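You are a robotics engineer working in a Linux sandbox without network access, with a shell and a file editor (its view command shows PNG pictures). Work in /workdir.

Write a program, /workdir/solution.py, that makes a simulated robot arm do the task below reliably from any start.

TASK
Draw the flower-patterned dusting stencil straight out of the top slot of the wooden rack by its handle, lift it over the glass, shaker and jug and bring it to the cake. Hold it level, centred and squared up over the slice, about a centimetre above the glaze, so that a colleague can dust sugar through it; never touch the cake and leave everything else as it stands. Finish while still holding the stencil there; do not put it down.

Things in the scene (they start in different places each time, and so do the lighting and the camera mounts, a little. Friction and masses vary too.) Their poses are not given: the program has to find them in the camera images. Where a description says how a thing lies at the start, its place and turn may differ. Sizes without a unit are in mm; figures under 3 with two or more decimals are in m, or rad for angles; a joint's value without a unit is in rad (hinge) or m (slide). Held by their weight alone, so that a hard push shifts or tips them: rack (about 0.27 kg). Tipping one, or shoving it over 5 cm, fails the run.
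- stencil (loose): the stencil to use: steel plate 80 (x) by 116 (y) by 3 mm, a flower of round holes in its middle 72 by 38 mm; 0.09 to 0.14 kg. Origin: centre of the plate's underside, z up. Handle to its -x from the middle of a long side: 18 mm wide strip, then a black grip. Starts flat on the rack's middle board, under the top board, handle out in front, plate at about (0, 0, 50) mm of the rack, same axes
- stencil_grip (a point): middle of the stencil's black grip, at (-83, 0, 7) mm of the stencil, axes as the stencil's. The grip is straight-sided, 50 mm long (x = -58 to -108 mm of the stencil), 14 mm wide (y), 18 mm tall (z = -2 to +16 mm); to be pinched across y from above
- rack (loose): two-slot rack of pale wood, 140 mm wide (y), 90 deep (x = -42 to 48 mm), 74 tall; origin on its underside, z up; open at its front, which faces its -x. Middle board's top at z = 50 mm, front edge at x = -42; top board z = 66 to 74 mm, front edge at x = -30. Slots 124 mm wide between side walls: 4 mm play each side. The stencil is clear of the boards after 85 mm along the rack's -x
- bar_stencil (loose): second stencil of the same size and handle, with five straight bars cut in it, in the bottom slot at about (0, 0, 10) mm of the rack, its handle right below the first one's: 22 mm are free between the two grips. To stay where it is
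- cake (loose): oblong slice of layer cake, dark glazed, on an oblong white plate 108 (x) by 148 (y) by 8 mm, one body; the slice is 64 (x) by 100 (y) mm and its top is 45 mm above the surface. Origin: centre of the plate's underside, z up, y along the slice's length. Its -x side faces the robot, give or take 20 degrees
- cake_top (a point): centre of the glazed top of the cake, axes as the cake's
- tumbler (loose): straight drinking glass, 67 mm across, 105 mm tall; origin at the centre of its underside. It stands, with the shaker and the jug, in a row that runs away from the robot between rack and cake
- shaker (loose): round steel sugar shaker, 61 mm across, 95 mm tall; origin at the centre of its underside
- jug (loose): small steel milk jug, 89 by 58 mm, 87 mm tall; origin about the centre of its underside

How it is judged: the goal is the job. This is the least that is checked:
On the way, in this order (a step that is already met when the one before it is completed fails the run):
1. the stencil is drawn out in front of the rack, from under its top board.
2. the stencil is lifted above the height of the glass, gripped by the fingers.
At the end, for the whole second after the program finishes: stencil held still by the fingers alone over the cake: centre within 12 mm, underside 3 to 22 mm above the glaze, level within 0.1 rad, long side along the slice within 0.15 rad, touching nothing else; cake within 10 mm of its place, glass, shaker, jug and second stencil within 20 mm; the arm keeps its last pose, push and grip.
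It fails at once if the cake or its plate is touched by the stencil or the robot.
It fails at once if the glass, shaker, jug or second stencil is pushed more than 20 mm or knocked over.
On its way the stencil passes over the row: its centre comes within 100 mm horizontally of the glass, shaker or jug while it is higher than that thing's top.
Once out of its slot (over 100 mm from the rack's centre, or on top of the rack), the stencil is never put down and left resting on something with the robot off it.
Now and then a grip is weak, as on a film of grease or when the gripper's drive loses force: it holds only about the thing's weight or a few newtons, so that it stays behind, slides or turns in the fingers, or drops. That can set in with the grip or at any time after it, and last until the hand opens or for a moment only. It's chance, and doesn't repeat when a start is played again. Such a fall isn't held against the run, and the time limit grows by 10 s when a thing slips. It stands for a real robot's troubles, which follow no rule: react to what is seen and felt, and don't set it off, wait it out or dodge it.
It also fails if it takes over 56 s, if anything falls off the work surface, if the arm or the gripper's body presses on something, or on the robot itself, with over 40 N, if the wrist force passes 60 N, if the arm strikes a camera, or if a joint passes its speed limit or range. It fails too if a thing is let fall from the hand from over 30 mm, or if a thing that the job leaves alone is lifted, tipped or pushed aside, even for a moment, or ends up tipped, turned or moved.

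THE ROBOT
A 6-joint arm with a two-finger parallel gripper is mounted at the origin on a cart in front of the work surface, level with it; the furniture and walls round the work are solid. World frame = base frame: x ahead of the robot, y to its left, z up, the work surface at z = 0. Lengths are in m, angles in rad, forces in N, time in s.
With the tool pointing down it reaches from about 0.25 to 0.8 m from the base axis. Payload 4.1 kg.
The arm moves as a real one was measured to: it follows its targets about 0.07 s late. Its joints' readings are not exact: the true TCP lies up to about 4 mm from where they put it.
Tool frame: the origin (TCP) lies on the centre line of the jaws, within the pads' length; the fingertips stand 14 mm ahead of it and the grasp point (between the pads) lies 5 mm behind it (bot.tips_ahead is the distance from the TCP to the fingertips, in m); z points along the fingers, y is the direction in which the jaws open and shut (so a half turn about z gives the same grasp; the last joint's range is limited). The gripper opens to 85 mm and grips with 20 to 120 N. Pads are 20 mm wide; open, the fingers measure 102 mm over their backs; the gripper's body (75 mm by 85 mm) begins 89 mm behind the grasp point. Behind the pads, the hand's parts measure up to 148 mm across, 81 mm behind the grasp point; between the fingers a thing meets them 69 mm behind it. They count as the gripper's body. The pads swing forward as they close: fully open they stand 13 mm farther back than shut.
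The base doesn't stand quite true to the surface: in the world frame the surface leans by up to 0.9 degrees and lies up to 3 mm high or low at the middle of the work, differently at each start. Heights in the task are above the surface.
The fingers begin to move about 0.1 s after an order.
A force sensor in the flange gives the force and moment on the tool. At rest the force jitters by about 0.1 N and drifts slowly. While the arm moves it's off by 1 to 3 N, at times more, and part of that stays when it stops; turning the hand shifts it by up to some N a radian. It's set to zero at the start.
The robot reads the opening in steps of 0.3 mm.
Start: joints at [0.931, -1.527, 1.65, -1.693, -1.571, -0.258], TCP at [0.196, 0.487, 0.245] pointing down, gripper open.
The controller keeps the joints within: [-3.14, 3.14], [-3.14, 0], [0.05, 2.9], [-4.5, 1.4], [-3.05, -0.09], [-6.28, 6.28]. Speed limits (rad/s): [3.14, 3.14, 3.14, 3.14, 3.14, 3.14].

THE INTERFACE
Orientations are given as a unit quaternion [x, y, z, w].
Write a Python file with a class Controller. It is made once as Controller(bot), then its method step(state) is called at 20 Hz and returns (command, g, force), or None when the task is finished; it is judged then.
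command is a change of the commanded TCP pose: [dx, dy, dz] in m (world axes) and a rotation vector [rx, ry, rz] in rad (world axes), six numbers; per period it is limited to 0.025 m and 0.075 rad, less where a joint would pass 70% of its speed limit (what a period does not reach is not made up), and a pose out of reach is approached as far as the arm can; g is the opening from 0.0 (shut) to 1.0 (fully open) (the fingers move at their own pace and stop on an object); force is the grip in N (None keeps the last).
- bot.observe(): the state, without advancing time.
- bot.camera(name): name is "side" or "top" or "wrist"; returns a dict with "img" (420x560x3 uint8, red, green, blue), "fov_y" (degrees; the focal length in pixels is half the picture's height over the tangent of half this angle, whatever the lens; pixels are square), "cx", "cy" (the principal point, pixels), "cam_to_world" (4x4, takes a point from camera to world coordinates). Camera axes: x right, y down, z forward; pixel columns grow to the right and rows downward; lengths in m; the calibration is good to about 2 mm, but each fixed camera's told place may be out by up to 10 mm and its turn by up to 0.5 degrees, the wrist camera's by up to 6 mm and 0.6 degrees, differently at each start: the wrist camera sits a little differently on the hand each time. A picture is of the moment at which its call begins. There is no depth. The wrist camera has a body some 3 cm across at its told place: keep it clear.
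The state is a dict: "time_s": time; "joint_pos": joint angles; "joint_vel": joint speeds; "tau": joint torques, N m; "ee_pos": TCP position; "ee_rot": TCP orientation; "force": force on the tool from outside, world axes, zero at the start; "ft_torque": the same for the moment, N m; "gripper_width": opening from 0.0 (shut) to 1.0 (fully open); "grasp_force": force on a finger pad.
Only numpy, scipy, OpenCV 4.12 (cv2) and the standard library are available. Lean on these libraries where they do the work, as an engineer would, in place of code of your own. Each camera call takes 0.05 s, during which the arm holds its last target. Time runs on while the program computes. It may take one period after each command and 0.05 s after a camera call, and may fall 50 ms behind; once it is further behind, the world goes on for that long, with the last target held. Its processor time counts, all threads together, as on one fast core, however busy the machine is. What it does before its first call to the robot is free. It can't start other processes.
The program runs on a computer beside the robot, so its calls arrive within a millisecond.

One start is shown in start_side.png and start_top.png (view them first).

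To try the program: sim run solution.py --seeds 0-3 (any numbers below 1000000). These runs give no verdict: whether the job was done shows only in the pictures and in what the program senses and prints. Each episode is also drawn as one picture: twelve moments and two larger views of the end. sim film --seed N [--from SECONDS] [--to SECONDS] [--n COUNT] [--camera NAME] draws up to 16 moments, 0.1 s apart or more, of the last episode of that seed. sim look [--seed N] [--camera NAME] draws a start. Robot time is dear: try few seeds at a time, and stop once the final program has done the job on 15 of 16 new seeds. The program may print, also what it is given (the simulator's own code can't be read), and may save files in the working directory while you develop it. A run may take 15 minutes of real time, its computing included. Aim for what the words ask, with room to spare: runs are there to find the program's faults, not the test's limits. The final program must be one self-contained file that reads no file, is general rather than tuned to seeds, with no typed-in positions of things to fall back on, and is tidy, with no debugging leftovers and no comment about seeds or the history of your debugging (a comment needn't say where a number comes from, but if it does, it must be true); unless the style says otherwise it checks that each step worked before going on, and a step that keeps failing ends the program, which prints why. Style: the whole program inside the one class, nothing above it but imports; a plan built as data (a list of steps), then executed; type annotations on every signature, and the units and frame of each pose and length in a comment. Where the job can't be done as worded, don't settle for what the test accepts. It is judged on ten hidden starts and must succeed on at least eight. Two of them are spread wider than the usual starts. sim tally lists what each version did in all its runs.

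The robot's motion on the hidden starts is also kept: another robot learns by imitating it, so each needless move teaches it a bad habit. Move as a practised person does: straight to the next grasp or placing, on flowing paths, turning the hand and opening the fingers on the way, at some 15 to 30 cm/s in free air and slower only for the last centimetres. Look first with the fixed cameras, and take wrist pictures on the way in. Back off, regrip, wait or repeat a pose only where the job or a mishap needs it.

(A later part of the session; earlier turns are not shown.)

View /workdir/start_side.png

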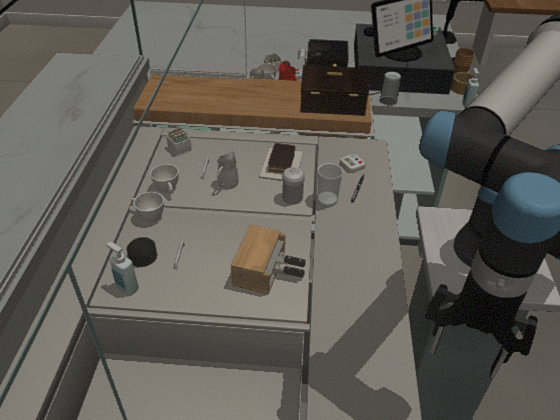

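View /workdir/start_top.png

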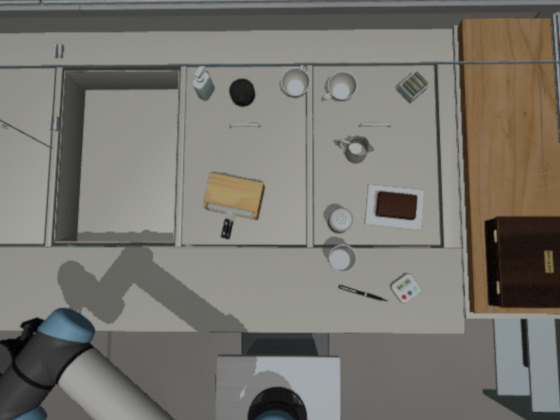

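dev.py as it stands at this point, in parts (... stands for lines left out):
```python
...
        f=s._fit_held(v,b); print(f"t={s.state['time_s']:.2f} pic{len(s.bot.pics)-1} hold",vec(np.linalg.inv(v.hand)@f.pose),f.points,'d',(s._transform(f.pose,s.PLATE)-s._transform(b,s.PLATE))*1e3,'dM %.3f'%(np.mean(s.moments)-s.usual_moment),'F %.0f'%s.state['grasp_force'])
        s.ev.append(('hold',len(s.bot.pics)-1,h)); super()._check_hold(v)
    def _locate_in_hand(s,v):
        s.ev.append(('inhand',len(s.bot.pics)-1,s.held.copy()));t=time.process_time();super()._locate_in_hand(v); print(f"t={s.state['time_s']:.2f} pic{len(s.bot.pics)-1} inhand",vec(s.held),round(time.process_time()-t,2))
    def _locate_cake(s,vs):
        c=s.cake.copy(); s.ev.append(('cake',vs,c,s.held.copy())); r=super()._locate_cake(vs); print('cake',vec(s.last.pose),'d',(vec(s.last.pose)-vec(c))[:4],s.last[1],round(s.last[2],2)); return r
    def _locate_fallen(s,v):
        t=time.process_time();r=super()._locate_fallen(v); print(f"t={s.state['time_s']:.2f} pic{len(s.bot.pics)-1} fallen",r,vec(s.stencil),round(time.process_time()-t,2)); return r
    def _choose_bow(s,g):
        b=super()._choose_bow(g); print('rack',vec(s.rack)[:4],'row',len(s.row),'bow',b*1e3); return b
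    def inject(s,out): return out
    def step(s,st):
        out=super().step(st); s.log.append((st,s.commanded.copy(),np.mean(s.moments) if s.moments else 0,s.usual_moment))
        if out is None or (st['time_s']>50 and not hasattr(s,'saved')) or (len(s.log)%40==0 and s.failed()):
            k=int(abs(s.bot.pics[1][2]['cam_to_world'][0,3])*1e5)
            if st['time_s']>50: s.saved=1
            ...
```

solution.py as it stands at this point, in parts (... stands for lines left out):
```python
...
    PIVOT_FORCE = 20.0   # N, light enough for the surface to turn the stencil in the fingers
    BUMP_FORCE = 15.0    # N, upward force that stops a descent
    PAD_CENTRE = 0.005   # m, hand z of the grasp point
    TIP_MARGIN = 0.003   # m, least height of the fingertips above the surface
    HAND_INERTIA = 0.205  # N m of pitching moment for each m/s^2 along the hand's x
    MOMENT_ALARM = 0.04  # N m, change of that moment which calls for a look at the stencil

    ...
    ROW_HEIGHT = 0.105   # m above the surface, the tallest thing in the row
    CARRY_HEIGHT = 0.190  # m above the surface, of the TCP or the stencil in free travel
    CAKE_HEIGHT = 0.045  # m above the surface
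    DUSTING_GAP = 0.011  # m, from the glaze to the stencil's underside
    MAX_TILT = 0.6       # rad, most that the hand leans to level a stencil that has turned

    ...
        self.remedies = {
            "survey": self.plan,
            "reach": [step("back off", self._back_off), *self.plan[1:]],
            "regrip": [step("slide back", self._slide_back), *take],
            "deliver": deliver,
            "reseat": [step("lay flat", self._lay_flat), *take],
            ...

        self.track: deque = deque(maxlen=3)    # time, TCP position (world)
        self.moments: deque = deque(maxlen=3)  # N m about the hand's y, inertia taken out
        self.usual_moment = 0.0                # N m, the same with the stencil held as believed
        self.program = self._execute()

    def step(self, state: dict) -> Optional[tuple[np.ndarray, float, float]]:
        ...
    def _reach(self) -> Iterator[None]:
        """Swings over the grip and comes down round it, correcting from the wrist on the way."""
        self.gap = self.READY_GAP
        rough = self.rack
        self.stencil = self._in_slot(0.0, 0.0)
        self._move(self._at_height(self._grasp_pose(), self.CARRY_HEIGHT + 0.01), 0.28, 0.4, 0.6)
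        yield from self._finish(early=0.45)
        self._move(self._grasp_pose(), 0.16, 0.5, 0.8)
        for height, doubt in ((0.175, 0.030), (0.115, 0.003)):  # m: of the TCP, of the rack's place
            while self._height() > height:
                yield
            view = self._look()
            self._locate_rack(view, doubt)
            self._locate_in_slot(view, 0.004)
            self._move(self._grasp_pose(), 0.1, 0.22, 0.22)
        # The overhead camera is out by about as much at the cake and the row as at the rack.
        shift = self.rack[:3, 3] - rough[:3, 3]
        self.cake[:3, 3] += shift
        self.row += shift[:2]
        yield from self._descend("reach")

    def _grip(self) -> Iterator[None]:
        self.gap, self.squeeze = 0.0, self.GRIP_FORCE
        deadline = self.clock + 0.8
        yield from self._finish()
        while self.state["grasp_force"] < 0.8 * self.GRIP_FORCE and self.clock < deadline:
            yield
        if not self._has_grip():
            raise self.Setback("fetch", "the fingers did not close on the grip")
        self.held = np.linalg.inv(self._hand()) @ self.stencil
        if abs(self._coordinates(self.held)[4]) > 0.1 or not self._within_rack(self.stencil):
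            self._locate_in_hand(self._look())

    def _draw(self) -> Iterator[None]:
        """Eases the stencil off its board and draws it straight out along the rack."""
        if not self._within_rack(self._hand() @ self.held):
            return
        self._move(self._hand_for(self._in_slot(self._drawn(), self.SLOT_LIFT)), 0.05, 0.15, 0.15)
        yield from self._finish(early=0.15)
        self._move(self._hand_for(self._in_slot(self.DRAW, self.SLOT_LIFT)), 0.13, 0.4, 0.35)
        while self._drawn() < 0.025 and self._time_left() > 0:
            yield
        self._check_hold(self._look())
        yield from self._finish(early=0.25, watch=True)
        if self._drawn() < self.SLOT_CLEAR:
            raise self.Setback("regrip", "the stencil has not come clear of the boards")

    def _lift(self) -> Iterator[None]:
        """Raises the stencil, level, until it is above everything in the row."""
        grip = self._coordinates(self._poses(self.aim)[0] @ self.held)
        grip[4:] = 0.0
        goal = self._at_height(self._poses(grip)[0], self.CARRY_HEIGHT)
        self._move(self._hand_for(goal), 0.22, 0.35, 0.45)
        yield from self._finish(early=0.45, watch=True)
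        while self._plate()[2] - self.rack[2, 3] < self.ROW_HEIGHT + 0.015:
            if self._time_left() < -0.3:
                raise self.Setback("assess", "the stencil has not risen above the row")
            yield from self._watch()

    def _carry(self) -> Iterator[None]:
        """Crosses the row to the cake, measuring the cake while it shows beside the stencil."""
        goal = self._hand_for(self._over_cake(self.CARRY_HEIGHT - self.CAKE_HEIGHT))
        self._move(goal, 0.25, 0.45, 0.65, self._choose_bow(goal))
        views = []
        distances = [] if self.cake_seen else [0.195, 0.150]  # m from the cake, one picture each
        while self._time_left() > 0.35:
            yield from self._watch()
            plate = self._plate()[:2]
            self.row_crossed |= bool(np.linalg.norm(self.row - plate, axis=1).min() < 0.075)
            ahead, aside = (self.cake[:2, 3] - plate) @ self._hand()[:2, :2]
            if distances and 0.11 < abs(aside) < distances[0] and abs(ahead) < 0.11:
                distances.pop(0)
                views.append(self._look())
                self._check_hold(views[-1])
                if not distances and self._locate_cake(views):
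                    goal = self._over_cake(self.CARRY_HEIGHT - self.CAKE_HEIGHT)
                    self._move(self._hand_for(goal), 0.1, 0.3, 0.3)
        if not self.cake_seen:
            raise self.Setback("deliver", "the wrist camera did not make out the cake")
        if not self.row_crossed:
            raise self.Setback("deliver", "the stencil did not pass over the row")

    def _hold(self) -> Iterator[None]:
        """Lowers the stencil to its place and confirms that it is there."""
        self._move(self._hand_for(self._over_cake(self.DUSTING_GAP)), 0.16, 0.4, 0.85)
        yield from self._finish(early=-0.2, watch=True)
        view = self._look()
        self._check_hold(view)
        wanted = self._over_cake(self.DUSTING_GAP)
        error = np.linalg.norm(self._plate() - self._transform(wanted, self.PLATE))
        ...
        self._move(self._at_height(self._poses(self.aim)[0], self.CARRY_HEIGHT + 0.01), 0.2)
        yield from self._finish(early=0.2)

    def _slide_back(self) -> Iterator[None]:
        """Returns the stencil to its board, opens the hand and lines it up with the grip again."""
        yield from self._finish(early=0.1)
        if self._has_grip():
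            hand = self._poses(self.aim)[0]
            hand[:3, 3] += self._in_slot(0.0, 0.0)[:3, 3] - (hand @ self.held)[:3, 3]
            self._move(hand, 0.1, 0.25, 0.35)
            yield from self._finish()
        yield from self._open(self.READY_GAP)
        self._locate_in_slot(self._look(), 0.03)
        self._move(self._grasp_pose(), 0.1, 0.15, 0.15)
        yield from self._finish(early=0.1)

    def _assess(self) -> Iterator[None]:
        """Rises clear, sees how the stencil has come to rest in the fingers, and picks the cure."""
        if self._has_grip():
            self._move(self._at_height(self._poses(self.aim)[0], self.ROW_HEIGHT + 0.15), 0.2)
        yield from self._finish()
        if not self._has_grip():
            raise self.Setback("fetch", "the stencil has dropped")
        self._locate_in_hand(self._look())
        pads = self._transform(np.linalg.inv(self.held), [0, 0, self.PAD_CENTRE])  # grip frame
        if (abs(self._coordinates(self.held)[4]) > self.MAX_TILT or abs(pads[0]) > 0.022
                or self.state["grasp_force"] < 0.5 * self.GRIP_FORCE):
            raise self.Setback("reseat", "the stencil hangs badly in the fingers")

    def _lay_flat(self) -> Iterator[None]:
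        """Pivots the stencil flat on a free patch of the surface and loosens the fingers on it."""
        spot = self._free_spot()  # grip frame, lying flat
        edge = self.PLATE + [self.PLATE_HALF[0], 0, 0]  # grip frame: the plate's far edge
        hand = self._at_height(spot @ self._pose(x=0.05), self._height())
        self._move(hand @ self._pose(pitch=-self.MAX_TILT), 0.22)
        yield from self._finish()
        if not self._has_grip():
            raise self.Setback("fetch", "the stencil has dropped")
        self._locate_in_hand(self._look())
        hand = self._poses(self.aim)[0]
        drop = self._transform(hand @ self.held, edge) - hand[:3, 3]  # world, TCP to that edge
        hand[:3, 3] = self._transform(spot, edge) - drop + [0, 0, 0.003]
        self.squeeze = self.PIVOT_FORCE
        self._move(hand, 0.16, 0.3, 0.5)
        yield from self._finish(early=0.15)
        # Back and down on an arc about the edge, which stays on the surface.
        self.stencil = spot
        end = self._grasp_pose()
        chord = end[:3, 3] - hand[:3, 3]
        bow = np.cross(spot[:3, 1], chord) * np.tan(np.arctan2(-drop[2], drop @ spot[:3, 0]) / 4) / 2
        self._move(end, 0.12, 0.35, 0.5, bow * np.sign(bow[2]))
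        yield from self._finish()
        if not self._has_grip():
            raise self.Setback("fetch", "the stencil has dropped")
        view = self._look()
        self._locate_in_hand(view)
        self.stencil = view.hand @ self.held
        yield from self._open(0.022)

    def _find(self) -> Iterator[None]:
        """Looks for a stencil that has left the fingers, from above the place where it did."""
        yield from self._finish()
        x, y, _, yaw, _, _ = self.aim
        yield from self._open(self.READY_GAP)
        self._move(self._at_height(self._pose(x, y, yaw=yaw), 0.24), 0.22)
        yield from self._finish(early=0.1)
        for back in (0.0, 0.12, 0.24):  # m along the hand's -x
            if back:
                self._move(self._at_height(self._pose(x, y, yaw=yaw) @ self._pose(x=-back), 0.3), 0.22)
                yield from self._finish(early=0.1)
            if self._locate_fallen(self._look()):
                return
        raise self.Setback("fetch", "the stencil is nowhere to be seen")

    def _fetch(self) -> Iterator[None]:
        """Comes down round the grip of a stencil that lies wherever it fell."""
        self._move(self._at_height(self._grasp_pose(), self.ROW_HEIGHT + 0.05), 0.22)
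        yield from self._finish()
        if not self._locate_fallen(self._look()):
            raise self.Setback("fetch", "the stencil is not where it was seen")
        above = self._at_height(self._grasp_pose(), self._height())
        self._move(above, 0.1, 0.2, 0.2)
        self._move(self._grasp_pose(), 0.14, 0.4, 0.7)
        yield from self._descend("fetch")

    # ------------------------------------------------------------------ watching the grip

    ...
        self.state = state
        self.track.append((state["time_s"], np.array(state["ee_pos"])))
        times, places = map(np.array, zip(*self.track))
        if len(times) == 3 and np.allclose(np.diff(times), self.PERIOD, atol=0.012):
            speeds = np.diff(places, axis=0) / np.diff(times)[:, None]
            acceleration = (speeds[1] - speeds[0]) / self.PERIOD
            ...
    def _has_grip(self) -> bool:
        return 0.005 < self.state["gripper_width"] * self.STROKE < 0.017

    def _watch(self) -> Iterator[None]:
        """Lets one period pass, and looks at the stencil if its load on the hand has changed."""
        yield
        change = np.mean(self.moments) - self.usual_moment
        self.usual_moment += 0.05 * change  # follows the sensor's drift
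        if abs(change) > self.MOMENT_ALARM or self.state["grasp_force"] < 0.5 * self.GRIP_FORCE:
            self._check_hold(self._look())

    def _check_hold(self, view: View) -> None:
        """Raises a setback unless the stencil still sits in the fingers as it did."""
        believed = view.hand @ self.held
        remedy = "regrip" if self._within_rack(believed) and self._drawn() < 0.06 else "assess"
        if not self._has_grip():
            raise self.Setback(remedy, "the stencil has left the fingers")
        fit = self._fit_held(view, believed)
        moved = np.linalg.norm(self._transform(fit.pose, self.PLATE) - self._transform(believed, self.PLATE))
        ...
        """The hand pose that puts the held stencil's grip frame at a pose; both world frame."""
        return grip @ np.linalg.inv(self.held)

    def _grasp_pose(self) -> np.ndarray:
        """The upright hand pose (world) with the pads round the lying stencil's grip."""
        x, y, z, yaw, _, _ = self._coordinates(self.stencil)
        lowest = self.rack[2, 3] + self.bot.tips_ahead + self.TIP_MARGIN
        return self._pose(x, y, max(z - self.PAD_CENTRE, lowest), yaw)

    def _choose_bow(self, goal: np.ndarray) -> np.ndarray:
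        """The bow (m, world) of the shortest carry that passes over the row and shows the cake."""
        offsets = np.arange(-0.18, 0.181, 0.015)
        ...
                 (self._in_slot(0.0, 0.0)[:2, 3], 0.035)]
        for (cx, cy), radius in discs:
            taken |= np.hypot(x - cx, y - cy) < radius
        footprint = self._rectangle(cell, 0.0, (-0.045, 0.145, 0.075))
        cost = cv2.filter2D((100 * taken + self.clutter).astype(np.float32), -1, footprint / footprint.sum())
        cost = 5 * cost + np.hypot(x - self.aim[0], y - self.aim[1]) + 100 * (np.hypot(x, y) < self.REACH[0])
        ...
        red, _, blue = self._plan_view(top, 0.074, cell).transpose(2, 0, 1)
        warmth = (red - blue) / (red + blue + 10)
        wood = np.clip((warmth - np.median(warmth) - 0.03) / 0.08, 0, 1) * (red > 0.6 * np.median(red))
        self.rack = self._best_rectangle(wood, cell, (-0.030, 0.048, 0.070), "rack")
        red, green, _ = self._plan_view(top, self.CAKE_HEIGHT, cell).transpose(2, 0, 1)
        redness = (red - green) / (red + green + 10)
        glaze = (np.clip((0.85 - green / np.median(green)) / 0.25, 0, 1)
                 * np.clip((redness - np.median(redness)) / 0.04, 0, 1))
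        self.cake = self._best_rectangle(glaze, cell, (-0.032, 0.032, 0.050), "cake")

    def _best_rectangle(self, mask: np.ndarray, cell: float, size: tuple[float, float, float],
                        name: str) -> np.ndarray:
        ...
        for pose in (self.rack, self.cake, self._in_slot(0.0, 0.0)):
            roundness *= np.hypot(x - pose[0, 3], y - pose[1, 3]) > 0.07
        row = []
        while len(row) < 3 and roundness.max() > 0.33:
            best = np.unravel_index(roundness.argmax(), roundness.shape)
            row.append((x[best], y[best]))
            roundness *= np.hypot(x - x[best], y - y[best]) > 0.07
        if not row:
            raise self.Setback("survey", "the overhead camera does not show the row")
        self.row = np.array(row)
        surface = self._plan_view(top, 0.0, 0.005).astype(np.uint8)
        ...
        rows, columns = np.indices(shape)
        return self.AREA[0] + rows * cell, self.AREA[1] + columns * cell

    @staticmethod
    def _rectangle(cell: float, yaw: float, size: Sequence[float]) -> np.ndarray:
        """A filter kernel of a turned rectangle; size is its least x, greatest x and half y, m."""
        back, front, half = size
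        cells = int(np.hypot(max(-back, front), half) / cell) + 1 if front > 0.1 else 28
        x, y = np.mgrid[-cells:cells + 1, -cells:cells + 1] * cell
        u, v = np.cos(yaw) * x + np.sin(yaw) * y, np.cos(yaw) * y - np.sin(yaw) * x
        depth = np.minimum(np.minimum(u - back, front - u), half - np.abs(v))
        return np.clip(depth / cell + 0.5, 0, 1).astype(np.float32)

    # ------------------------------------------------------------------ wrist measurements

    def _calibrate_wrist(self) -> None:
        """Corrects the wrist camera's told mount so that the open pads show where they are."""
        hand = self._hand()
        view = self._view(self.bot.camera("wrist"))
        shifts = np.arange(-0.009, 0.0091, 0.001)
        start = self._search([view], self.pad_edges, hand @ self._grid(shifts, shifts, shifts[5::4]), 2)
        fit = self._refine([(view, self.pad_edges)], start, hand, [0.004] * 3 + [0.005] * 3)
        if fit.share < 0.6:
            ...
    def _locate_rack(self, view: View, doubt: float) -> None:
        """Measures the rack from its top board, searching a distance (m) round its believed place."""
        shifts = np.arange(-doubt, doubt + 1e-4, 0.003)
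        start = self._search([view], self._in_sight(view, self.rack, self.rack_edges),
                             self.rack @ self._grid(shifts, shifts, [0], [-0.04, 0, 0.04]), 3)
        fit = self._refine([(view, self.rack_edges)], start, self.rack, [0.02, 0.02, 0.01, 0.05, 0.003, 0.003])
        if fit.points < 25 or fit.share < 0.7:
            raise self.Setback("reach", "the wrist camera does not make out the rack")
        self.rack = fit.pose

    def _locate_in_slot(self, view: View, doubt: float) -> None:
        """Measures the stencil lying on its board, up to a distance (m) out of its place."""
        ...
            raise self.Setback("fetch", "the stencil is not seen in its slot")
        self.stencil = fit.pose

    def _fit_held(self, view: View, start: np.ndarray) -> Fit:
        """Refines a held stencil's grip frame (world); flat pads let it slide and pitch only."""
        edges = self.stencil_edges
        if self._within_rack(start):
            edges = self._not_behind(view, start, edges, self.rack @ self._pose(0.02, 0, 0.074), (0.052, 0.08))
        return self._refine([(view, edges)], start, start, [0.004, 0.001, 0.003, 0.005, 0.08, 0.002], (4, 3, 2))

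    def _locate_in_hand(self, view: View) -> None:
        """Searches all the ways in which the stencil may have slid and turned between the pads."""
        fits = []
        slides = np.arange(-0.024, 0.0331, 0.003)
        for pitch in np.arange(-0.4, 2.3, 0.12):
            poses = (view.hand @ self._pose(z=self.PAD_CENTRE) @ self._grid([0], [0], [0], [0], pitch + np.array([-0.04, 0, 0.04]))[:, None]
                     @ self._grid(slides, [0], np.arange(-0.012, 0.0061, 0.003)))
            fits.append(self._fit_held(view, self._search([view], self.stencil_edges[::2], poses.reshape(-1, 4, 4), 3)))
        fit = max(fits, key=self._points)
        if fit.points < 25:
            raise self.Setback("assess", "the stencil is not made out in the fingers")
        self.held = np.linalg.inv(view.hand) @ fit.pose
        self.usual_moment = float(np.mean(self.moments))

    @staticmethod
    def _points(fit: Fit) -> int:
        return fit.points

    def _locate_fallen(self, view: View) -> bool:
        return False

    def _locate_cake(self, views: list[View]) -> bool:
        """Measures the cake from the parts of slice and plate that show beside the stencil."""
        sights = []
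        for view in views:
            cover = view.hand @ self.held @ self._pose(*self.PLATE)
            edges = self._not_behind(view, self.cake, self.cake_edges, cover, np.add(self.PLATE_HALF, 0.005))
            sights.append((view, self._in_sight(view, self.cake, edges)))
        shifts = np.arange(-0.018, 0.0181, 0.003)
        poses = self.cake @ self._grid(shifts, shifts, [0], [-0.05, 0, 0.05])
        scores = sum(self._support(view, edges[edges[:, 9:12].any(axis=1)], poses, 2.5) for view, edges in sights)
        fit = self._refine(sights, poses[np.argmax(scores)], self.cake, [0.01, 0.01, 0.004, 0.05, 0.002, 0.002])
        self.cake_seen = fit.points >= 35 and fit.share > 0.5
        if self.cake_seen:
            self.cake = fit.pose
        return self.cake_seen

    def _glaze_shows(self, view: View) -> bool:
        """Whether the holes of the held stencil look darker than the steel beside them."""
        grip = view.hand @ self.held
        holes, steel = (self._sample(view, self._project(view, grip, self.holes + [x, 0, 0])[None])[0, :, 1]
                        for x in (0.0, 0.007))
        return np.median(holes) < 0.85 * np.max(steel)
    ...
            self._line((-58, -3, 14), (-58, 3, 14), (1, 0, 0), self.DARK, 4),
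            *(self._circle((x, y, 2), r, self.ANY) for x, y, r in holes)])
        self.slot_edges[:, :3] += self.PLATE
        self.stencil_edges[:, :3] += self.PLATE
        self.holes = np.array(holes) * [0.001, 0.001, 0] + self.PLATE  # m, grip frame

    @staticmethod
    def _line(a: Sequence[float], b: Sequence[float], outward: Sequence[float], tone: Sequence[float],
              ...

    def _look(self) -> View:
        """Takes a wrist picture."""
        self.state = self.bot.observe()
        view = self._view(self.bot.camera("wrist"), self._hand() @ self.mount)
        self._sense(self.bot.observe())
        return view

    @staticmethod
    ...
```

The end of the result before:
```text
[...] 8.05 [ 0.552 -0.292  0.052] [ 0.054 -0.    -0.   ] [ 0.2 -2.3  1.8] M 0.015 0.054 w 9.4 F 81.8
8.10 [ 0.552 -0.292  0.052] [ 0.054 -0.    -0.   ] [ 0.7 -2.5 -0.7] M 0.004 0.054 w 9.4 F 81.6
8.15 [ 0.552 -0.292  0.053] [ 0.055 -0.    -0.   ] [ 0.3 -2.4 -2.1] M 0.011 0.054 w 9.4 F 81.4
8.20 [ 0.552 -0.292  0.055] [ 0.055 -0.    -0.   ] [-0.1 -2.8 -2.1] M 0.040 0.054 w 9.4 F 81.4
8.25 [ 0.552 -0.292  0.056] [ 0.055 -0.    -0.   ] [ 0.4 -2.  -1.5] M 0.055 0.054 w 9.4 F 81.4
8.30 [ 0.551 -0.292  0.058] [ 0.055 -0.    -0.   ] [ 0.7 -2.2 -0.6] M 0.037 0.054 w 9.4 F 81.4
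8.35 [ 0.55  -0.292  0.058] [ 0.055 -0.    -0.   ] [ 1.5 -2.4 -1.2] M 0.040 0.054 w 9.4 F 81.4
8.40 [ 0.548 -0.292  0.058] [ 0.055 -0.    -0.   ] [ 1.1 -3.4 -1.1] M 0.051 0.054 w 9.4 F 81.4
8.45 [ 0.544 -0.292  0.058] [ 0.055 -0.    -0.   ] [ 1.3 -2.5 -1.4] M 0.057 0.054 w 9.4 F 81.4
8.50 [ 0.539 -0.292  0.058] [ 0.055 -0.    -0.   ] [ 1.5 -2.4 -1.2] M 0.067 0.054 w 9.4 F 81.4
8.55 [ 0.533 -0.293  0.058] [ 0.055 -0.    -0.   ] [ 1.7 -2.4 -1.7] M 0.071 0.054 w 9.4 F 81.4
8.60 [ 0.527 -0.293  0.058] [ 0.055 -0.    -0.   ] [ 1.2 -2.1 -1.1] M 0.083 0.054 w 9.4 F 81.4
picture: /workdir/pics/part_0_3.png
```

```bash
cd /workdir; cat > ed.py <<'E'
import re
s=open('solution.py').read()
def rep(a,b):
    global s
    assert s.count(a)==1,(s.count(a),a); s=s.replace(a,b)
def meth(name,new):
    global s
    m=re.search(r'(    @staticmethod\n)?    def %s\(.*?\n(?=\n    (def |@|# ---))'%name,s,re.S); assert m,name
    s=s[:m.start()]+(new.strip('\n')+'\n' if new else '')+s[m.end()+(0 if new else 1):]
def save(): open('solution.py','w').write(s)
E
cat > e1.py <<'E'
exec(open('ed.py').read())
rep('''    TIP_MARGIN = 0.003   # m, least height of the fingertips above the surface
''','''    TIP_BITE = 0.0055    # m, fingertips below the middle of a grip that lies on something
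''')
rep('''    DUSTING_GAP =''','''    CAKE_BIAS = 0.002    # m, by which the wrist fit reads the cake lower than touching it does
    DUSTING_GAP =''')
rep('''        self.usual_moment = 0.0                # N m, the same with the stencil held as believed
''','''        self.usual_moment: Optional[float] = None  # N m, the same while the hold is good
        self.jolted_until = 0.0                # s, a picture's pause spoils the moment until then
''')
rep("        rough = self.rack\n","")
rep('''        # The overhead camera is out by about as much at the cake and the row as at the rack.
        shift = self.rack[:3, 3] - rough[:3, 3]
        self.cake[:3, 3] += shift
        self.row += shift[:2]
''','')
rep('''        self.rack = fit.pose
''','''        # The overhead camera is out by about as much at the cake and the row as at the rack.
        shift = fit.pose[:3, 3] - self.rack[:3, 3]
        self.rack, self.cake, self.row = fit.pose, self._pose(*shift) @ self.cake, self.row + shift[:2]
''')
meth('_grip','''
    def _grip(self) -> Iterator[None]:
        self.gap, self.squeeze, self.usual_moment = 0.0, self.GRIP_FORCE, None
        deadline = self.clock + 0.8
        yield from self._finish()
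        while self.state["grasp_force"] < 0.8 * self.GRIP_FORCE and self.clock < deadline:
            yield
        if not self._has_grip():
            raise self.Setback("fetch", "the fingers did not close on the grip")
        self.held = np.linalg.inv(self._hand()) @ self.stencil
        if not self._at_home(self.stencil):
            self._locate_in_hand(self._look())
''')
meth('_draw','''
    def _draw(self) -> Iterator[None]:
        """Eases the stencil off its board and draws it straight out along the rack."""
        if not self._within_rack(self._hand() @ self.held):
            return
        self._move(self._hand_for(self._in_slot(self._drawn(), self.SLOT_LIFT)), 0.05, 0.15, 0.15)
        yield from self._finish(early=0.15, watch=True)
        self._move(self._hand_for(self._in_slot(self.DRAW, self.SLOT_LIFT)), 0.13, 0.4, 0.35)
        while self._drawn() < 0.022 and self._time_left() > 0:
            yield from self._watch()
        self._confirm_hold()
        yield from self._finish(early=0.2, watch=True)
        if self._drawn() < self.SLOT_CLEAR:
            raise self.Setback("assess", "the stencil has not come clear of the boards")
''')
meth('_lift','''
    def _lift(self) -> Iterator[None]:
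        """Raises the stencil, level, until it is above everything in the row."""
        x, y, _, yaw, _, _ = self._coordinates(self._poses(self.aim)[0] @ self.held)
        if not self._can_level():
            raise self.Setback("assess", "the stencil sits badly in the fingers")
        goal = self._at_height(self._pose(x, y, yaw=yaw), self.CARRY_HEIGHT)
        self._move(self._hand_for(goal), 0.22, 0.4, 0.45)
        if self.usual_moment is None:
            yield from self._finish(early=0.6, watch=True)
            self._confirm_hold()
        yield from self._finish(early=0.45, watch=True)
        while self._plate()[2] - self.rack[2, 3] < self.ROW_HEIGHT + 0.015:
            if self._time_left() < -0.3:
                raise self.Setback("assess", "the stencil has not risen above the row")
            yield from self._watch()
''')
meth('_carry','''
    def _carry(self) -> Iterator[None]:
        """Crosses the row to the cake, measuring the cake while it shows beside the stencil."""
        gap = self.CARRY_HEIGHT - self.CAKE_HEIGHT + self.PLATE[2]
        goal = self._hand_for(self._over_cake(gap))
        self._move(goal, 0.25, 0.45, 0.65, self._choose_bow(goal))
        rough, views, last_aside = self.cake, [], 0.0
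        marks = [] if self.cake_seen else [0.205, 0.150]  # m to the side of the cake, a picture each
        while self._time_left() > 0.35:
            yield from self._watch()
            plate = self._plate()[:2]
            self.row_crossed |= bool(np.linalg.norm(self.row - plate, axis=1).min() < 0.075)
            ahead, aside = np.abs((self.cake[:2, 3] - plate) @ self._hand()[:2, :2])
            if marks and 0.11 < aside < min(marks[0], last_aside) and ahead < 0.11:
                marks.pop(0)
                views.append(self._confirm_hold())
                if self._locate_cake(views, rough):
                    self._move(self._hand_for(self._over_cake(gap)), 0.1, 0.3, 0.3)
            last_aside = aside
        if not self.cake_seen:
            raise self.Setback("deliver", "the wrist camera did not make out the cake")
        if not self.row_crossed:
            raise self.Setback("deliver", "the stencil did not pass over the row")
''')
rep('''        view = self._look()
        self._check_hold(view)
        wanted''','''        view = self._confirm_hold()
        wanted''')
meth('_slide_back','''
    def _slide_back(self) -> Iterator[None]:
        """Returns the stencil to its board, opens the hand and lines it up with the grip again."""
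        if self._has_grip():
            self._move(self._hand_for(self._in_slot(self._drawn(), 0.003)), 0.05, 0.12, 0.12)
            self._move(self._hand_for(self._in_slot(0.0, 0.002)), 0.1, 0.3, 0.3)
            yield from self._finish(early=0.05)
        yield from self._open(self.READY_GAP)
        self._locate_in_slot(self._look(), 0.03)
        self._move(self._grasp_pose(), 0.1, 0.15, 0.15)
        yield from self._finish(early=0.1)
''')
meth('_assess','''
    def _assess(self) -> Iterator[None]:
        """Sees how the stencil has come to rest in the fingers, if it has, and picks the cure."""
        self.usual_moment = None
        if self._height() < self.ROW_HEIGHT and self._within_rack(self._hand() @ self.held, 0.13):
            yield from self._finish(early=-0.1)
            if self._has_grip():
                self._locate_in_hand(self._look())
            if self._within_rack(self._hand() @ self.held, 0.078):
                raise self.Setback("regrip", "the stencil still lies over its board")
        if self._has_grip():
            self._move(self._at_height(self._poses(self.aim)[0], self.ROW_HEIGHT + 0.15), 0.22, 0.25)
        while self._time_left() > 0 and self._has_grip():
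            yield
        self._find_in_fingers()
        if not self._can_level() or self.state["grasp_force"] < 0.5 * self.GRIP_FORCE:
            raise self.Setback("reseat", "the stencil cannot be held level like this")
''')
meth('_lay_flat','''
    def _lay_flat(self) -> Iterator[None]:
        """Pivots the stencil flat on a free patch of the surface and loosens the fingers on it."""
        self.stencil = spot = self._free_spot()
        edge = self.PLATE + [self.PLATE_HALF[0], 0, 0]  # m, grip frame: the plate's far edge
        # Leaning the hand keeps the stencil from meeting the surface edge-on.
        lean = np.clip(self._sag() - 1.0, 0.0, self.MAX_TILT)
        self._move(self._at_height(spot @ self._pose(x=0.06, pitch=-lean), self._height()), 0.22)
        yield from self._finish(early=0.1)
        self._find_in_fingers()

        flat = self._pose(z=0.005) @ self._grasp_pose()
        touch = self._poses(self.aim)[0]
        arm = self._transform(touch @ self.held, edge) - touch[:3, 3]  # m, world: TCP to the edge
        touch[:3, 3] = self._transform(spot, edge) - arm + [0, 0, 0.002]
        touch[2, 3] = max(touch[2, 3], flat[2, 3])
        self._move(touch, 0.18, 0.3, 0.5)
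        yield from self._finish(early=0.15)
        # Back and down on an arc about that edge.
        self.squeeze = self.PIVOT_FORCE
        sweep = np.arctan2(-arm[2], arm[0])
        bow = np.cross([0, 1, 0], flat[:3, 3] - touch[:3, 3]) * np.tan(sweep / 4) / 2
        self._move(flat, 0.13, 0.35, 0.5, bow)
        yield from self._descend("fetch")
        yield from self._finish()

        self._find_in_fingers()
        grip = self._hand() @ self.held
        yaw = self._coordinates(grip)[3]
        self.stencil = self._pose(*self._transform(grip, edge), yaw) @ self._pose(*-edge) @ self._pose(z=0.002)
        self._move(self._at_height(self._poses(self.aim)[0], self._grasp_pose()[2, 3] - self.rack[2, 3]), 0.05, 0.1, 0.1)
        self._move(self._grasp_pose(), 0.1, 0.2, 0.15)
        yield from self._open(0.02)
''')
meth('_find','''
    def _find(self) -> Iterator[None]:
        """Looks for a stencil that has left the fingers, from above the place where it did."""
        x, y, _, yaw, _, _ = self.aim
        yield from self._open(self.READY_GAP)
        # m: along the hand's x, and above the surface
        for ahead, height in ((0.0, 0.22), (-0.13, 0.30), (0.10, 0.30)):
            place = self._pose(x, y, yaw=yaw) @ self._pose(x=ahead)
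            self._move(self._at_height(place, height), 0.22)
            yield from self._finish(early=0.05)
            if self._locate_fallen(self._look()):
                return
        raise self.Setback("fetch", "the stencil is nowhere to be seen")
''')
meth('_fetch','''
    def _fetch(self) -> Iterator[None]:
        """Comes down round the grip of a stencil that lies wherever it fell."""
        self._move(self._at_height(self._grasp_pose(), self.ROW_HEIGHT + 0.05), 0.22)
        yield from self._finish(early=0.05)
        if not self._locate_fallen(self._look()):
            raise self.Setback("fetch", "the stencil is not where it was seen")
        self._move(self._at_height(self._grasp_pose(), self._height()), 0.1, 0.2, 0.2)
        self._move(self._grasp_pose(), 0.14, 0.4, 0.7)
        yield from self._descend("fetch")
''')
rep('''        if len(times) == 3 and np.allclose(np.diff(times), self.PERIOD, atol=0.012):''',
'''        if len(times) == 3 and times[0] > self.jolted_until:''')
meth('_watch','''
    def _watch(self) -> Iterator[None]:
        """Lets one period pass; checks the grip's force and the stencil's load on the hand."""
        yield
        if not self._has_grip():
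            raise self.Setback("assess", "the stencil has left the fingers")
        if self.state["grasp_force"] < 0.5 * self.GRIP_FORCE:
            raise self.Setback("assess", "the grip has lost its force")
        if self.usual_moment is not None and len(self.moments) == self.moments.maxlen:
            change = np.mean(self.moments) - self.usual_moment
            self.usual_moment += 0.1 * change  # follows the sensor's drift
            if abs(change) > self.MOMENT_ALARM:
                self._confirm_hold()
''')
meth('_check_hold','''
    def _confirm_hold(self) -> View:
        """Takes a wrist picture, in which the stencil must sit in the fingers as it did."""
        if self.moments:
            self.usual_moment = float(np.mean(self.moments))
        view = self._look()
        believed = view.hand @ self.held
        fit = self._fit_held(view, believed)
        moved = self._transform(fit.pose, self.PLATE) - self._transform(believed, self.PLATE)
        if fit.points < 30 or np.linalg.norm(moved) > 0.003:
            raise self.Setback("assess", "the stencil has slipped in the fingers")
        if not self._within_rack(believed):
            self.held = np.linalg.inv(view.hand) @ fit.pose
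        return view

    def _find_in_fingers(self) -> None:
        if not self._has_grip():
            raise self.Setback("fetch", "the stencil has dropped")
        self._locate_in_hand(self._look())

    def _sag(self) -> float:
        """The angle (rad) by which the held stencil points below the hand's x."""
        return np.arctan2(-self.held[2, 0], self.held[0, 0])

    def _can_level(self) -> bool:
        """Whether the pads are well on the grip and leaning the hand can level the stencil."""
        pads = self._transform(np.linalg.inv(self.held), [0, 0, self.PAD_CENTRE])  # m, grip frame
        return abs(self._sag()) < self.MAX_TILT and abs(pads[0]) < 0.024
''')
meth('_within_rack','''
    def _within_rack(self, grip: np.ndarray, drawn: float = SLOT_CLEAR) -> bool:
        """Whether a stencil's grip frame (world) is in line with its slot, drawn less than so many m."""
        x, y, z = self._transform(np.linalg.inv(self.rack) @ grip, self.PLATE)
        return -drawn < x < 0.02 and abs(y) < 0.02 and 0.035 < z < 0.07

    def _at_home(self, grip: np.ndarray) -> bool:
        """Whether a stencil with this grip frame (world) lies flat on the middle board."""
        return self._within_rack(grip, 0.035) and abs(self._coordinates(grip)[4]) < 0.05
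''')
meth('_grasp_pose','''
    def _grasp_pose(self) -> np.ndarray:
        """The upright hand pose (world) with the pads round the lying stencil's grip."""
        x, y, z, yaw, _, _ = self._coordinates(self.stencil)
        above = -self.PAD_CENTRE if self._at_home(self.stencil) else self.bot.tips_ahead - self.TIP_BITE
        return self._pose(x, y, z + above, yaw)
''')
rep("footprint = self._rectangle(cell, 0.0, (-0.045, 0.145, 0.075))","footprint = self._rectangle(cell, 0.0, (-0.045, 0.145, 0.075), 0.15)")
rep('''        self.rack = self._best_rectangle(wood, cell, (-0.030, 0.048, 0.070), "rack")
''','''        racks = self._find_rectangles(wood, cell, (-0.030, 0.048, 0.070), 60, 1)
''')
rep('''        self.cake = self._best_rectangle(glaze, cell, (-0.032, 0.032, 0.050), "cake")
''','''        cakes = self._find_rectangles(glaze, cell, (-0.032, 0.032, 0.050), 60, 1)
        if not racks or not cakes:
            raise self.Setback("survey", f"the overhead camera shows no {'cake' if racks else 'rack'}")
        self.rack, self.cake = racks[0], cakes[0]
''')
meth('_best_rectangle','''
    def _find_rectangles(self, mask: np.ndarray, cell: float, size: tuple[float, float, float],
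                         degrees: int, count: int) -> list[np.ndarray]:
        """World poses of the rectangles that a map of AREA fills most and surrounds least."""
        larger = np.add(size, [-4 * cell, 4 * cell, 4 * cell])
        extent = np.hypot(larger[1], larger[2])
        yaws = np.radians(np.arange(-degrees, degrees + 1, 5))
        scores = []
        for yaw in yaws:
            inside = self._rectangle(cell, yaw, size, extent)
            around = self._rectangle(cell, yaw, larger, extent) - inside
            kernel = inside / inside.sum() - around / around.sum()
            scores.append(cv2.filter2D(mask.astype(np.float32), -1, kernel))
        x, y = self._cells(mask.shape, cell)
        return [self._pose(x[at], y[at], yaw=yaws[np.argmax([score[at] for score in scores])])
                for at in self._peaks(np.max(scores, axis=0), 0.4, 0.03 / cell, count)]

    @staticmethod
    def _peaks(scores: np.ndarray, least: float, spacing: float, count: int) -> list[tuple[int, int]]:
        """Row and column of a map's highest peaks, some cells apart."""
        scores, peaks = scores.astype(np.float32), []
        while len(peaks) < count and scores.max() > least:
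            column, row = cv2.minMaxLoc(scores)[3]
            cv2.circle(scores, (column, row), round(spacing), 0.0, -1)
            peaks.append((row, column))
        return peaks
''')
rep('''        row = []
        while len(row) < 3 and roundness.max() > 0.33:
            best = np.unravel_index(roundness.argmax(), roundness.shape)
            row.append((x[best], y[best]))
            roundness *= np.hypot(x - x[best], y - y[best]) > 0.07
''','''        row = [(x[at], y[at]) for at in self._peaks(roundness, 0.33, 0.07 / cell, 3)]
''')
meth('_rectangle','''
    @staticmethod
    def _rectangle(cell: float, yaw: float, size: Sequence[float], extent: float) -> np.ndarray:
        """A filter kernel reaching out to extent (m) that holds a turned rectangle.

        size is the rectangle's least x, greatest x and half y, m."""
        back, front, half = size
        cells = int(extent / cell) + 1
        x, y = np.mgrid[-cells:cells + 1, -cells:cells + 1] * cell
        u, v = np.cos(yaw) * x + np.sin(yaw) * y, np.cos(yaw) * y - np.sin(yaw) * x
        depth = np.minimum(np.minimum(u - back, front - u), half - np.abs(v))
        return np.clip(depth / cell + 0.5, 0, 1).astype(np.float32)
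''')
meth('_locate_in_hand','''
    def _locate_in_hand(self, view: View) -> None:
        """Measures how the stencil sits between the pads, trying all slides and turns if need be."""
        best = self._fit_held(view, view.hand @ self.held)
        if best.points < 100:
            slides = self._grid(np.arange(-0.024, 0.0331, 0.003), [0], np.arange(-0.018, 0.0061, 0.003))
            for pitch in np.arange(-0.4, 2.3, 0.12):
                turns = self._grid([0], [0], [self.PAD_CENTRE], [0], pitch + np.array([-0.04, 0, 0.04]))
                poses = (view.hand @ turns[:, None] @ slides).reshape(-1, 4, 4)
                fit = self._fit_held(view, self._search(view, self.stencil_edges[::2], poses, 3))
                best = fit if fit.points > best.points else best
        if best.points < 30:
            raise self.Setback("assess", "the stencil is not made out in the fingers")
        self.held = np.linalg.inv(view.hand) @ best.pose
''')
meth('_points','')
meth('_locate_fallen','''
    def _locate_fallen(self, view: View) -> bool:
        """Tries the stencil's model on each narrow dark bar in a picture that could be its grip."""
        cell, level = 0.0025, self.rack[2, 3] + 0.015  # m; world z of the plan view
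        shade = np.log(self._plan_view(view, level, cell)[..., 1] + 10)
        narrow = cv2.morphologyEx(shade, cv2.MORPH_BLACKHAT, cv2.getStructuringElement(cv2.MORPH_ELLIPSE, (13, 13)))
        bars = self._find_rectangles(np.clip(narrow / 0.6, 0, 1), cell, (-0.025, 0.025, 0.007), 90, 5)
        other_grip = self._in_slot(0.0, -0.04)[:3, 3]  # m, world
        leans = self._grid([0], [-0.002, 0.002], [0], [-0.05, 0, 0.05], np.arange(-0.3, 0.46, 0.125), [-0.25, 0, 0.25])
        eye, best = view.camera[:3, 3], self.Fit(self.stencil, 0, 0.0)
        for bar, half_turn, height in itertools.product(bars, (0.0, np.pi), (0.009, 0.03, 0.055)):
            ray = np.r_[bar[:2, 3], level] - eye
            place = eye + ray * (self.rack[2, 3] + height + 0.006 - eye[2]) / ray[2] - [0, 0, 0.006]
            if np.linalg.norm(place - other_grip) > 0.012:
                poses = self._pose(*place, self._coordinates(bar)[3] + half_turn) @ leans
                start = self._search(view, self.lying_edges[::2], poses, 3)
                fit = self._refine([(view, self._clear_of_rack(view, start, self.lying_edges))], start, start,
                                   [0.005, 0.005, 0.01, 0.1, 0.1, 0.1], (5, 3, 2))
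                best = fit if fit.points > best.points else best
        if best.points >= 80:
            self.stencil = best.pose
        return best.points >= 80
''')
meth('_fit_held','''
    def _fit_held(self, view: View, start: np.ndarray) -> Fit:
        """Refines a held stencil's grip frame (world); flat pads let it slide and pitch only."""
        return self._refine([(view, self._clear_of_rack(view, start, self.stencil_edges))], start, start,
                            [0.004, 0.001, 0.003, 0.005, 0.08, 0.002], (4, 3, 2))

    def _clear_of_rack(self, view: View, grip: np.ndarray, edges: np.ndarray) -> np.ndarray:
        """The edge points of a stencil (grip frame in the world) that the top board does not hide."""
        if not self._within_rack(grip):
            return edges
        return self._not_behind(view, grip, edges, self.rack @ self._pose(0.02, 0, 0.074), (0.052, 0.08))
''')
meth('_locate_cake','''
    def _locate_cake(self, views: list[View], rough: np.ndarray) -> bool:
        """Measures the cake near a rough pose (world) from what shows of it beside the stencil."""
        sights = []
        for view in views:
            cover = view.hand @ self.held @ self._pose(*self.PLATE)
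            edges = self._not_behind(view, rough, self.cake_edges, cover, np.add(self.PLATE_HALF, 0.005))
            sights.append((view, self._in_sight(view, rough, edges)))
        shifts = np.arange(-0.021, 0.0211, 0.003)
        poses = rough @ self._grid(shifts, shifts, [0], [-0.05, 0, 0.05])
        scores = sum(self._support(view, edges[::2], poses, 2.5) for view, edges in sights)
        fit = self._refine(sights, poses[np.argmax(scores)], rough, [0.01, 0.01, 0.005, 0.05, 0.002, 0.002])
        found = fit.points >= 40 and fit.share > 0.55
        if found:
            self.cake, self.cake_seen = self._pose(z=self.CAKE_BIAS) @ fit.pose, True
        return found
''')
s=s.replace("self._search([view],","self._search(view,")
meth('_search','''
    def _search(self, view: View, edges: np.ndarray, poses: np.ndarray, slack: float) -> np.ndarray:
        return poses[np.argmax(self._support(view, edges, poses, slack))]
''')
rep('''        self._sense(self.bot.observe())
''','''        self.state = self.bot.observe()
        self.jolted_until = self.state["time_s"] + 0.12
        self.moments.clear()
''')
rep('''        self.stencil_edges[:, :3] += self.PLATE
''','''        self.stencil_edges[:, :3] += self.PLATE
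        self.lying_edges = np.vstack([self.stencil_edges, self.slot_edges[:len(grip)]])
''')
save()
d=open('dev.py').read()
a=d.index("    def _check_hold");b=d.index("    def _locate_in_hand")
d=d[:a]+'''    def _confirm_hold(s):
        h=s.held.copy(); dm=np.mean(s.moments)-s.usual_moment if s.moments and s.usual_moment is not None else 9
        try: return super()._confirm_hold()
        finally:
            print(f"t={s.state['time_s']:.2f} pic{len(s.bot.pics)-1} hold",vec(np.linalg.inv(s.lv.hand)@s.last.pose)[[0,2,4]],s.last.points,'d',(s._transform(s.last.pose,s.PLATE)-s._transform(s.lv.hand@h,s.PLATE))*1e3,'dM %.3f'%dm)
    def _look(s):
        s.lv=super()._look(); return s.lv
'''+d[b:]
d=d.replace("def _locate_cake(s,vs):","def _locate_cake(s,vs,c):").replace("c=s.cake.copy(); s.ev.append(('cake',vs,","s.ev.append(('cake',len(s.bot.pics)-1,").replace("_locate_cake(vs)","_locate_cake(vs,c)").replace("s.usual_moment))\n        if out","s.usual_moment or 0))\n        if out")
d=d.replace("vec(s.held),round","vec(s.held),s._fit_held(v,v.hand@s.held).points,round").replace("vec(s.stencil),round","vec(s.stencil),s._refine([(v,s.lying_edges)],s.stencil,s.stencil,[1e-4]*6,(2,)).points,round")
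open('dev.py','w').write(d)
E
python3 e1.py
cat > mkinj.py <<'E'
import sys
# usage: mkinj.py "kind:phase:delay:dur:width,..." one entry per start, picked by a table of rack y
open('inj.py','w').write('''exec(open('/workdir/dev.py').read())
Dev=Controller
CASES=%r
class Controller(Dev):
    t0=None; done=False; case=None
    def _lift(s):
        s.ph='lift'; yield from super()._lift()
    def _draw(s):
        s.ph='draw'; yield from super()._draw()
    def _carry(s):
        s.ph='carry'; yield from super()._carry()
    ph=''
    def active(s): return s.t0 is not None and not s.done and s.clock>=s.t0
    def step(s,st):
        if s.active() and s.case[4] and st['gripper_width']>.06: st=dict(st,grasp_force=80.)
        return super().step(st)
    def _look(s):
        v=super()._look()
        if s.active() and s.case[4]: s.state=dict(s.state,grasp_force=80.)
        return v
    def inject(s,out):
        if s.case is None and s.ph:
            s.case=CASES[min(CASES,key=lambda k:np.hypot(k[0]-s.rack[0,3]*1e3,k[1]-s.rack[1,3]*1e3))]; print('CASE',s.case)
        if s.case and s.t0 is None and s.ph==s.case[0]: s.t0=s.clock+s.case[1]
        if s.active():
            if s.clock>s.t0+s.case[2] or s.gap>.015: s.done=True
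            else: return out[0],s.case[3]/85,out[2]
        return out
'''%dict(zip([(650,80),(638,-231),(659,104),(634,-287),(654,71),(524,-378),(642,118),(642,-242)],eval(sys.argv[1]))))
E
sim run dev.py --seeds 8-11 | grep -v drawn
```

```text
seed 8: ran (10.83 s, 0.13 s of it while the program computed)
  peaks (forces smoothed over 0.04 s; joint_speed as a share of its limit): {'wrist_N': 3.61, 'joint_speed': 0.2}
  printed:
    t=4.43 pic4 hold [ 0.3  5.9 -0.4] 73 d [ 0.5 -0.2  1.7] dM 9.000
    rack [596.2 243.9   0.2  11.4] row 3 bow [15.  0.  0.]
    t=7.08 pic5 hold [0.3 6.3 0.2] 131 d [ 0.4 -0.4  1.3] dM -0.004
    cake [ 534.5 -294.6    1.3  -27.1   -0.     0. ] d [  2.3 -10.5   1.1  -2.1] 26 1.0
    t=7.33 pic6 hold [ 0.3  6.1 -0.3] 131 d [ 0.  -0.1  0.4] dM 9.000
    cake [ 534.7 -297.5   -5.8  -26.9   -0.    -0. ] d [  2.5 -13.4  -5.9  -1.9] 54 0.83
    t=9.53 pic7 hold [0.4 6.3 0.3] 152 d [ 0.   0.1 -0.7] dM 0.001
    Holding the stencil over the cake.
    file 34960
seed 9: ran (13.33 s, 0.13 s of it while the program computed)
  peaks (forces smoothed over 0.04 s; joint_speed as a share of its limit): {'wrist_N': 3.08, 'joint_speed': 0.26}
  printed:
    t=6.23 pic4 hold [ 0.1  6.3 -0.8] 62 d [ 0.3 -0.1  2.6] dM 9.000
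    rack [ 607.7 -357.6    2.2   11. ] row 3 bow [60. 15.  0.]
    t=9.23 pic5 hold [ 0.2  6.5 -0.7] 83 d [0.3 0.1 2.6] dM 0.008
    cake [642.7 145.8   2.6  15.3  -0.   -0. ] d [-0.9  3.4  0.4  0.3] 14 1.0
    t=9.58 pic6 hold [-0.   6.4 -0. ] 83 d [-0.2 -0.3 -1. ] dM -0.013
    cake [648.6 149.7  -3.   15.3   0.   -0. ] d [ 4.9  7.3 -5.2  0.3] 43 0.8
    t=12.03 pic7 hold [ 0.2  6.9 -0. ] 144 d [0.2 0.  0.4] dM -0.005
    Holding the stencil over the cake.
    file 35772
seed 10: ran (11.48 s, 0.13 s of it while the program computed)
  peaks (forces smoothed over 0.04 s; joint_speed as a share of its limit): {'wrist_N': 3.95, 'joint_speed': 0.25}
  printed:
    t=4.43 pic4 hold [ 0.2  5.9 -0.3] 68 d [0.4 0.  1.5] dM 9.000
    rack [562.9 205.1   4.4 -14.1] row 3 bow [0. 0. 0.]
    t=7.63 pic5 hold [0.3 6.3 0.4] 128 d [0.4 0.2 0.9] dM -0.002
    cake [ 621.6 -346.7    2.    13.7   -0.    -0. ] d [ 6.8 -7.9 -2.5 -1.3] 42 0.93
    t=7.98 pic6 hold [ 0.3  6.  -0.1] 118 d [ 0.1 -0.1  0.4] dM 0.004
    cake [ 623.  -352.5    0.9   13.6    0.     0. ] d [  8.1 -13.7  -3.5  -1.4] 98 0.84
    t=10.18 pic7 hold [0.4 6.5 0.9] 151 d [-0.1  0.  -0.9] dM -0.006
    Holding the stencil over the cake.
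    file 37073
seed 11: ran (13.89 s, 0.14 s of it while the program computed)
  peaks (forces smoothed over 0.04 s; joint_speed as a share of its limit): {'wrist_N': 3.34, 'joint_speed': 0.21}
  printed:
    t=4.79 pic4 hold [-0.2  6.1 -1.4] 68 d [0.2 0.2 3.4] dM 9.000
    Step 'draw': the stencil has slipped in the fingers; next: assess.
    t=5.09 pic5 inhand [-0.3  0.1  5.9  0.1 -1.  -0. ] 126 0.0
    Step 'assess': the stencil still lies over its board; next: slide back.
    t=7.34 pic7 hold [ 0.9  6.  -1.4] 70 d [ 1.1 -0.2  3.2] dM 9.000
    Step 'draw': the stencil has slipped in the fingers; next: assess.
    t=7.64 pic8 inhand [ 0.8  0.1  5.9  0.  -1.  -0. ] 128 0.0
    Step 'assess': the stencil still lies over its board; next: slide back.
    t=9.89 pic10 hold [ 0.9  6.1 -1.4] 68 d [ 1.1 -0.4  3.2] dM 9.000
    Step 'draw': the stencil has slipped in the fingers; next: assess.
    t=10.19 pic11 inhand [ 0.8  0.1  5.8 -0.  -1.2 -0. ] 127 0.0
    Step 'assess': the stencil still lies over its board; next: slide back.
    t=12.44 pic13 hold [ 0.9  6.  -1.3] 71 d [ 1.  -0.4  3. ] dM 9.000
    Giving up: step 'draw' keeps failing: the stencil has slipped in the fingers.
    file 33439
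4 run
```

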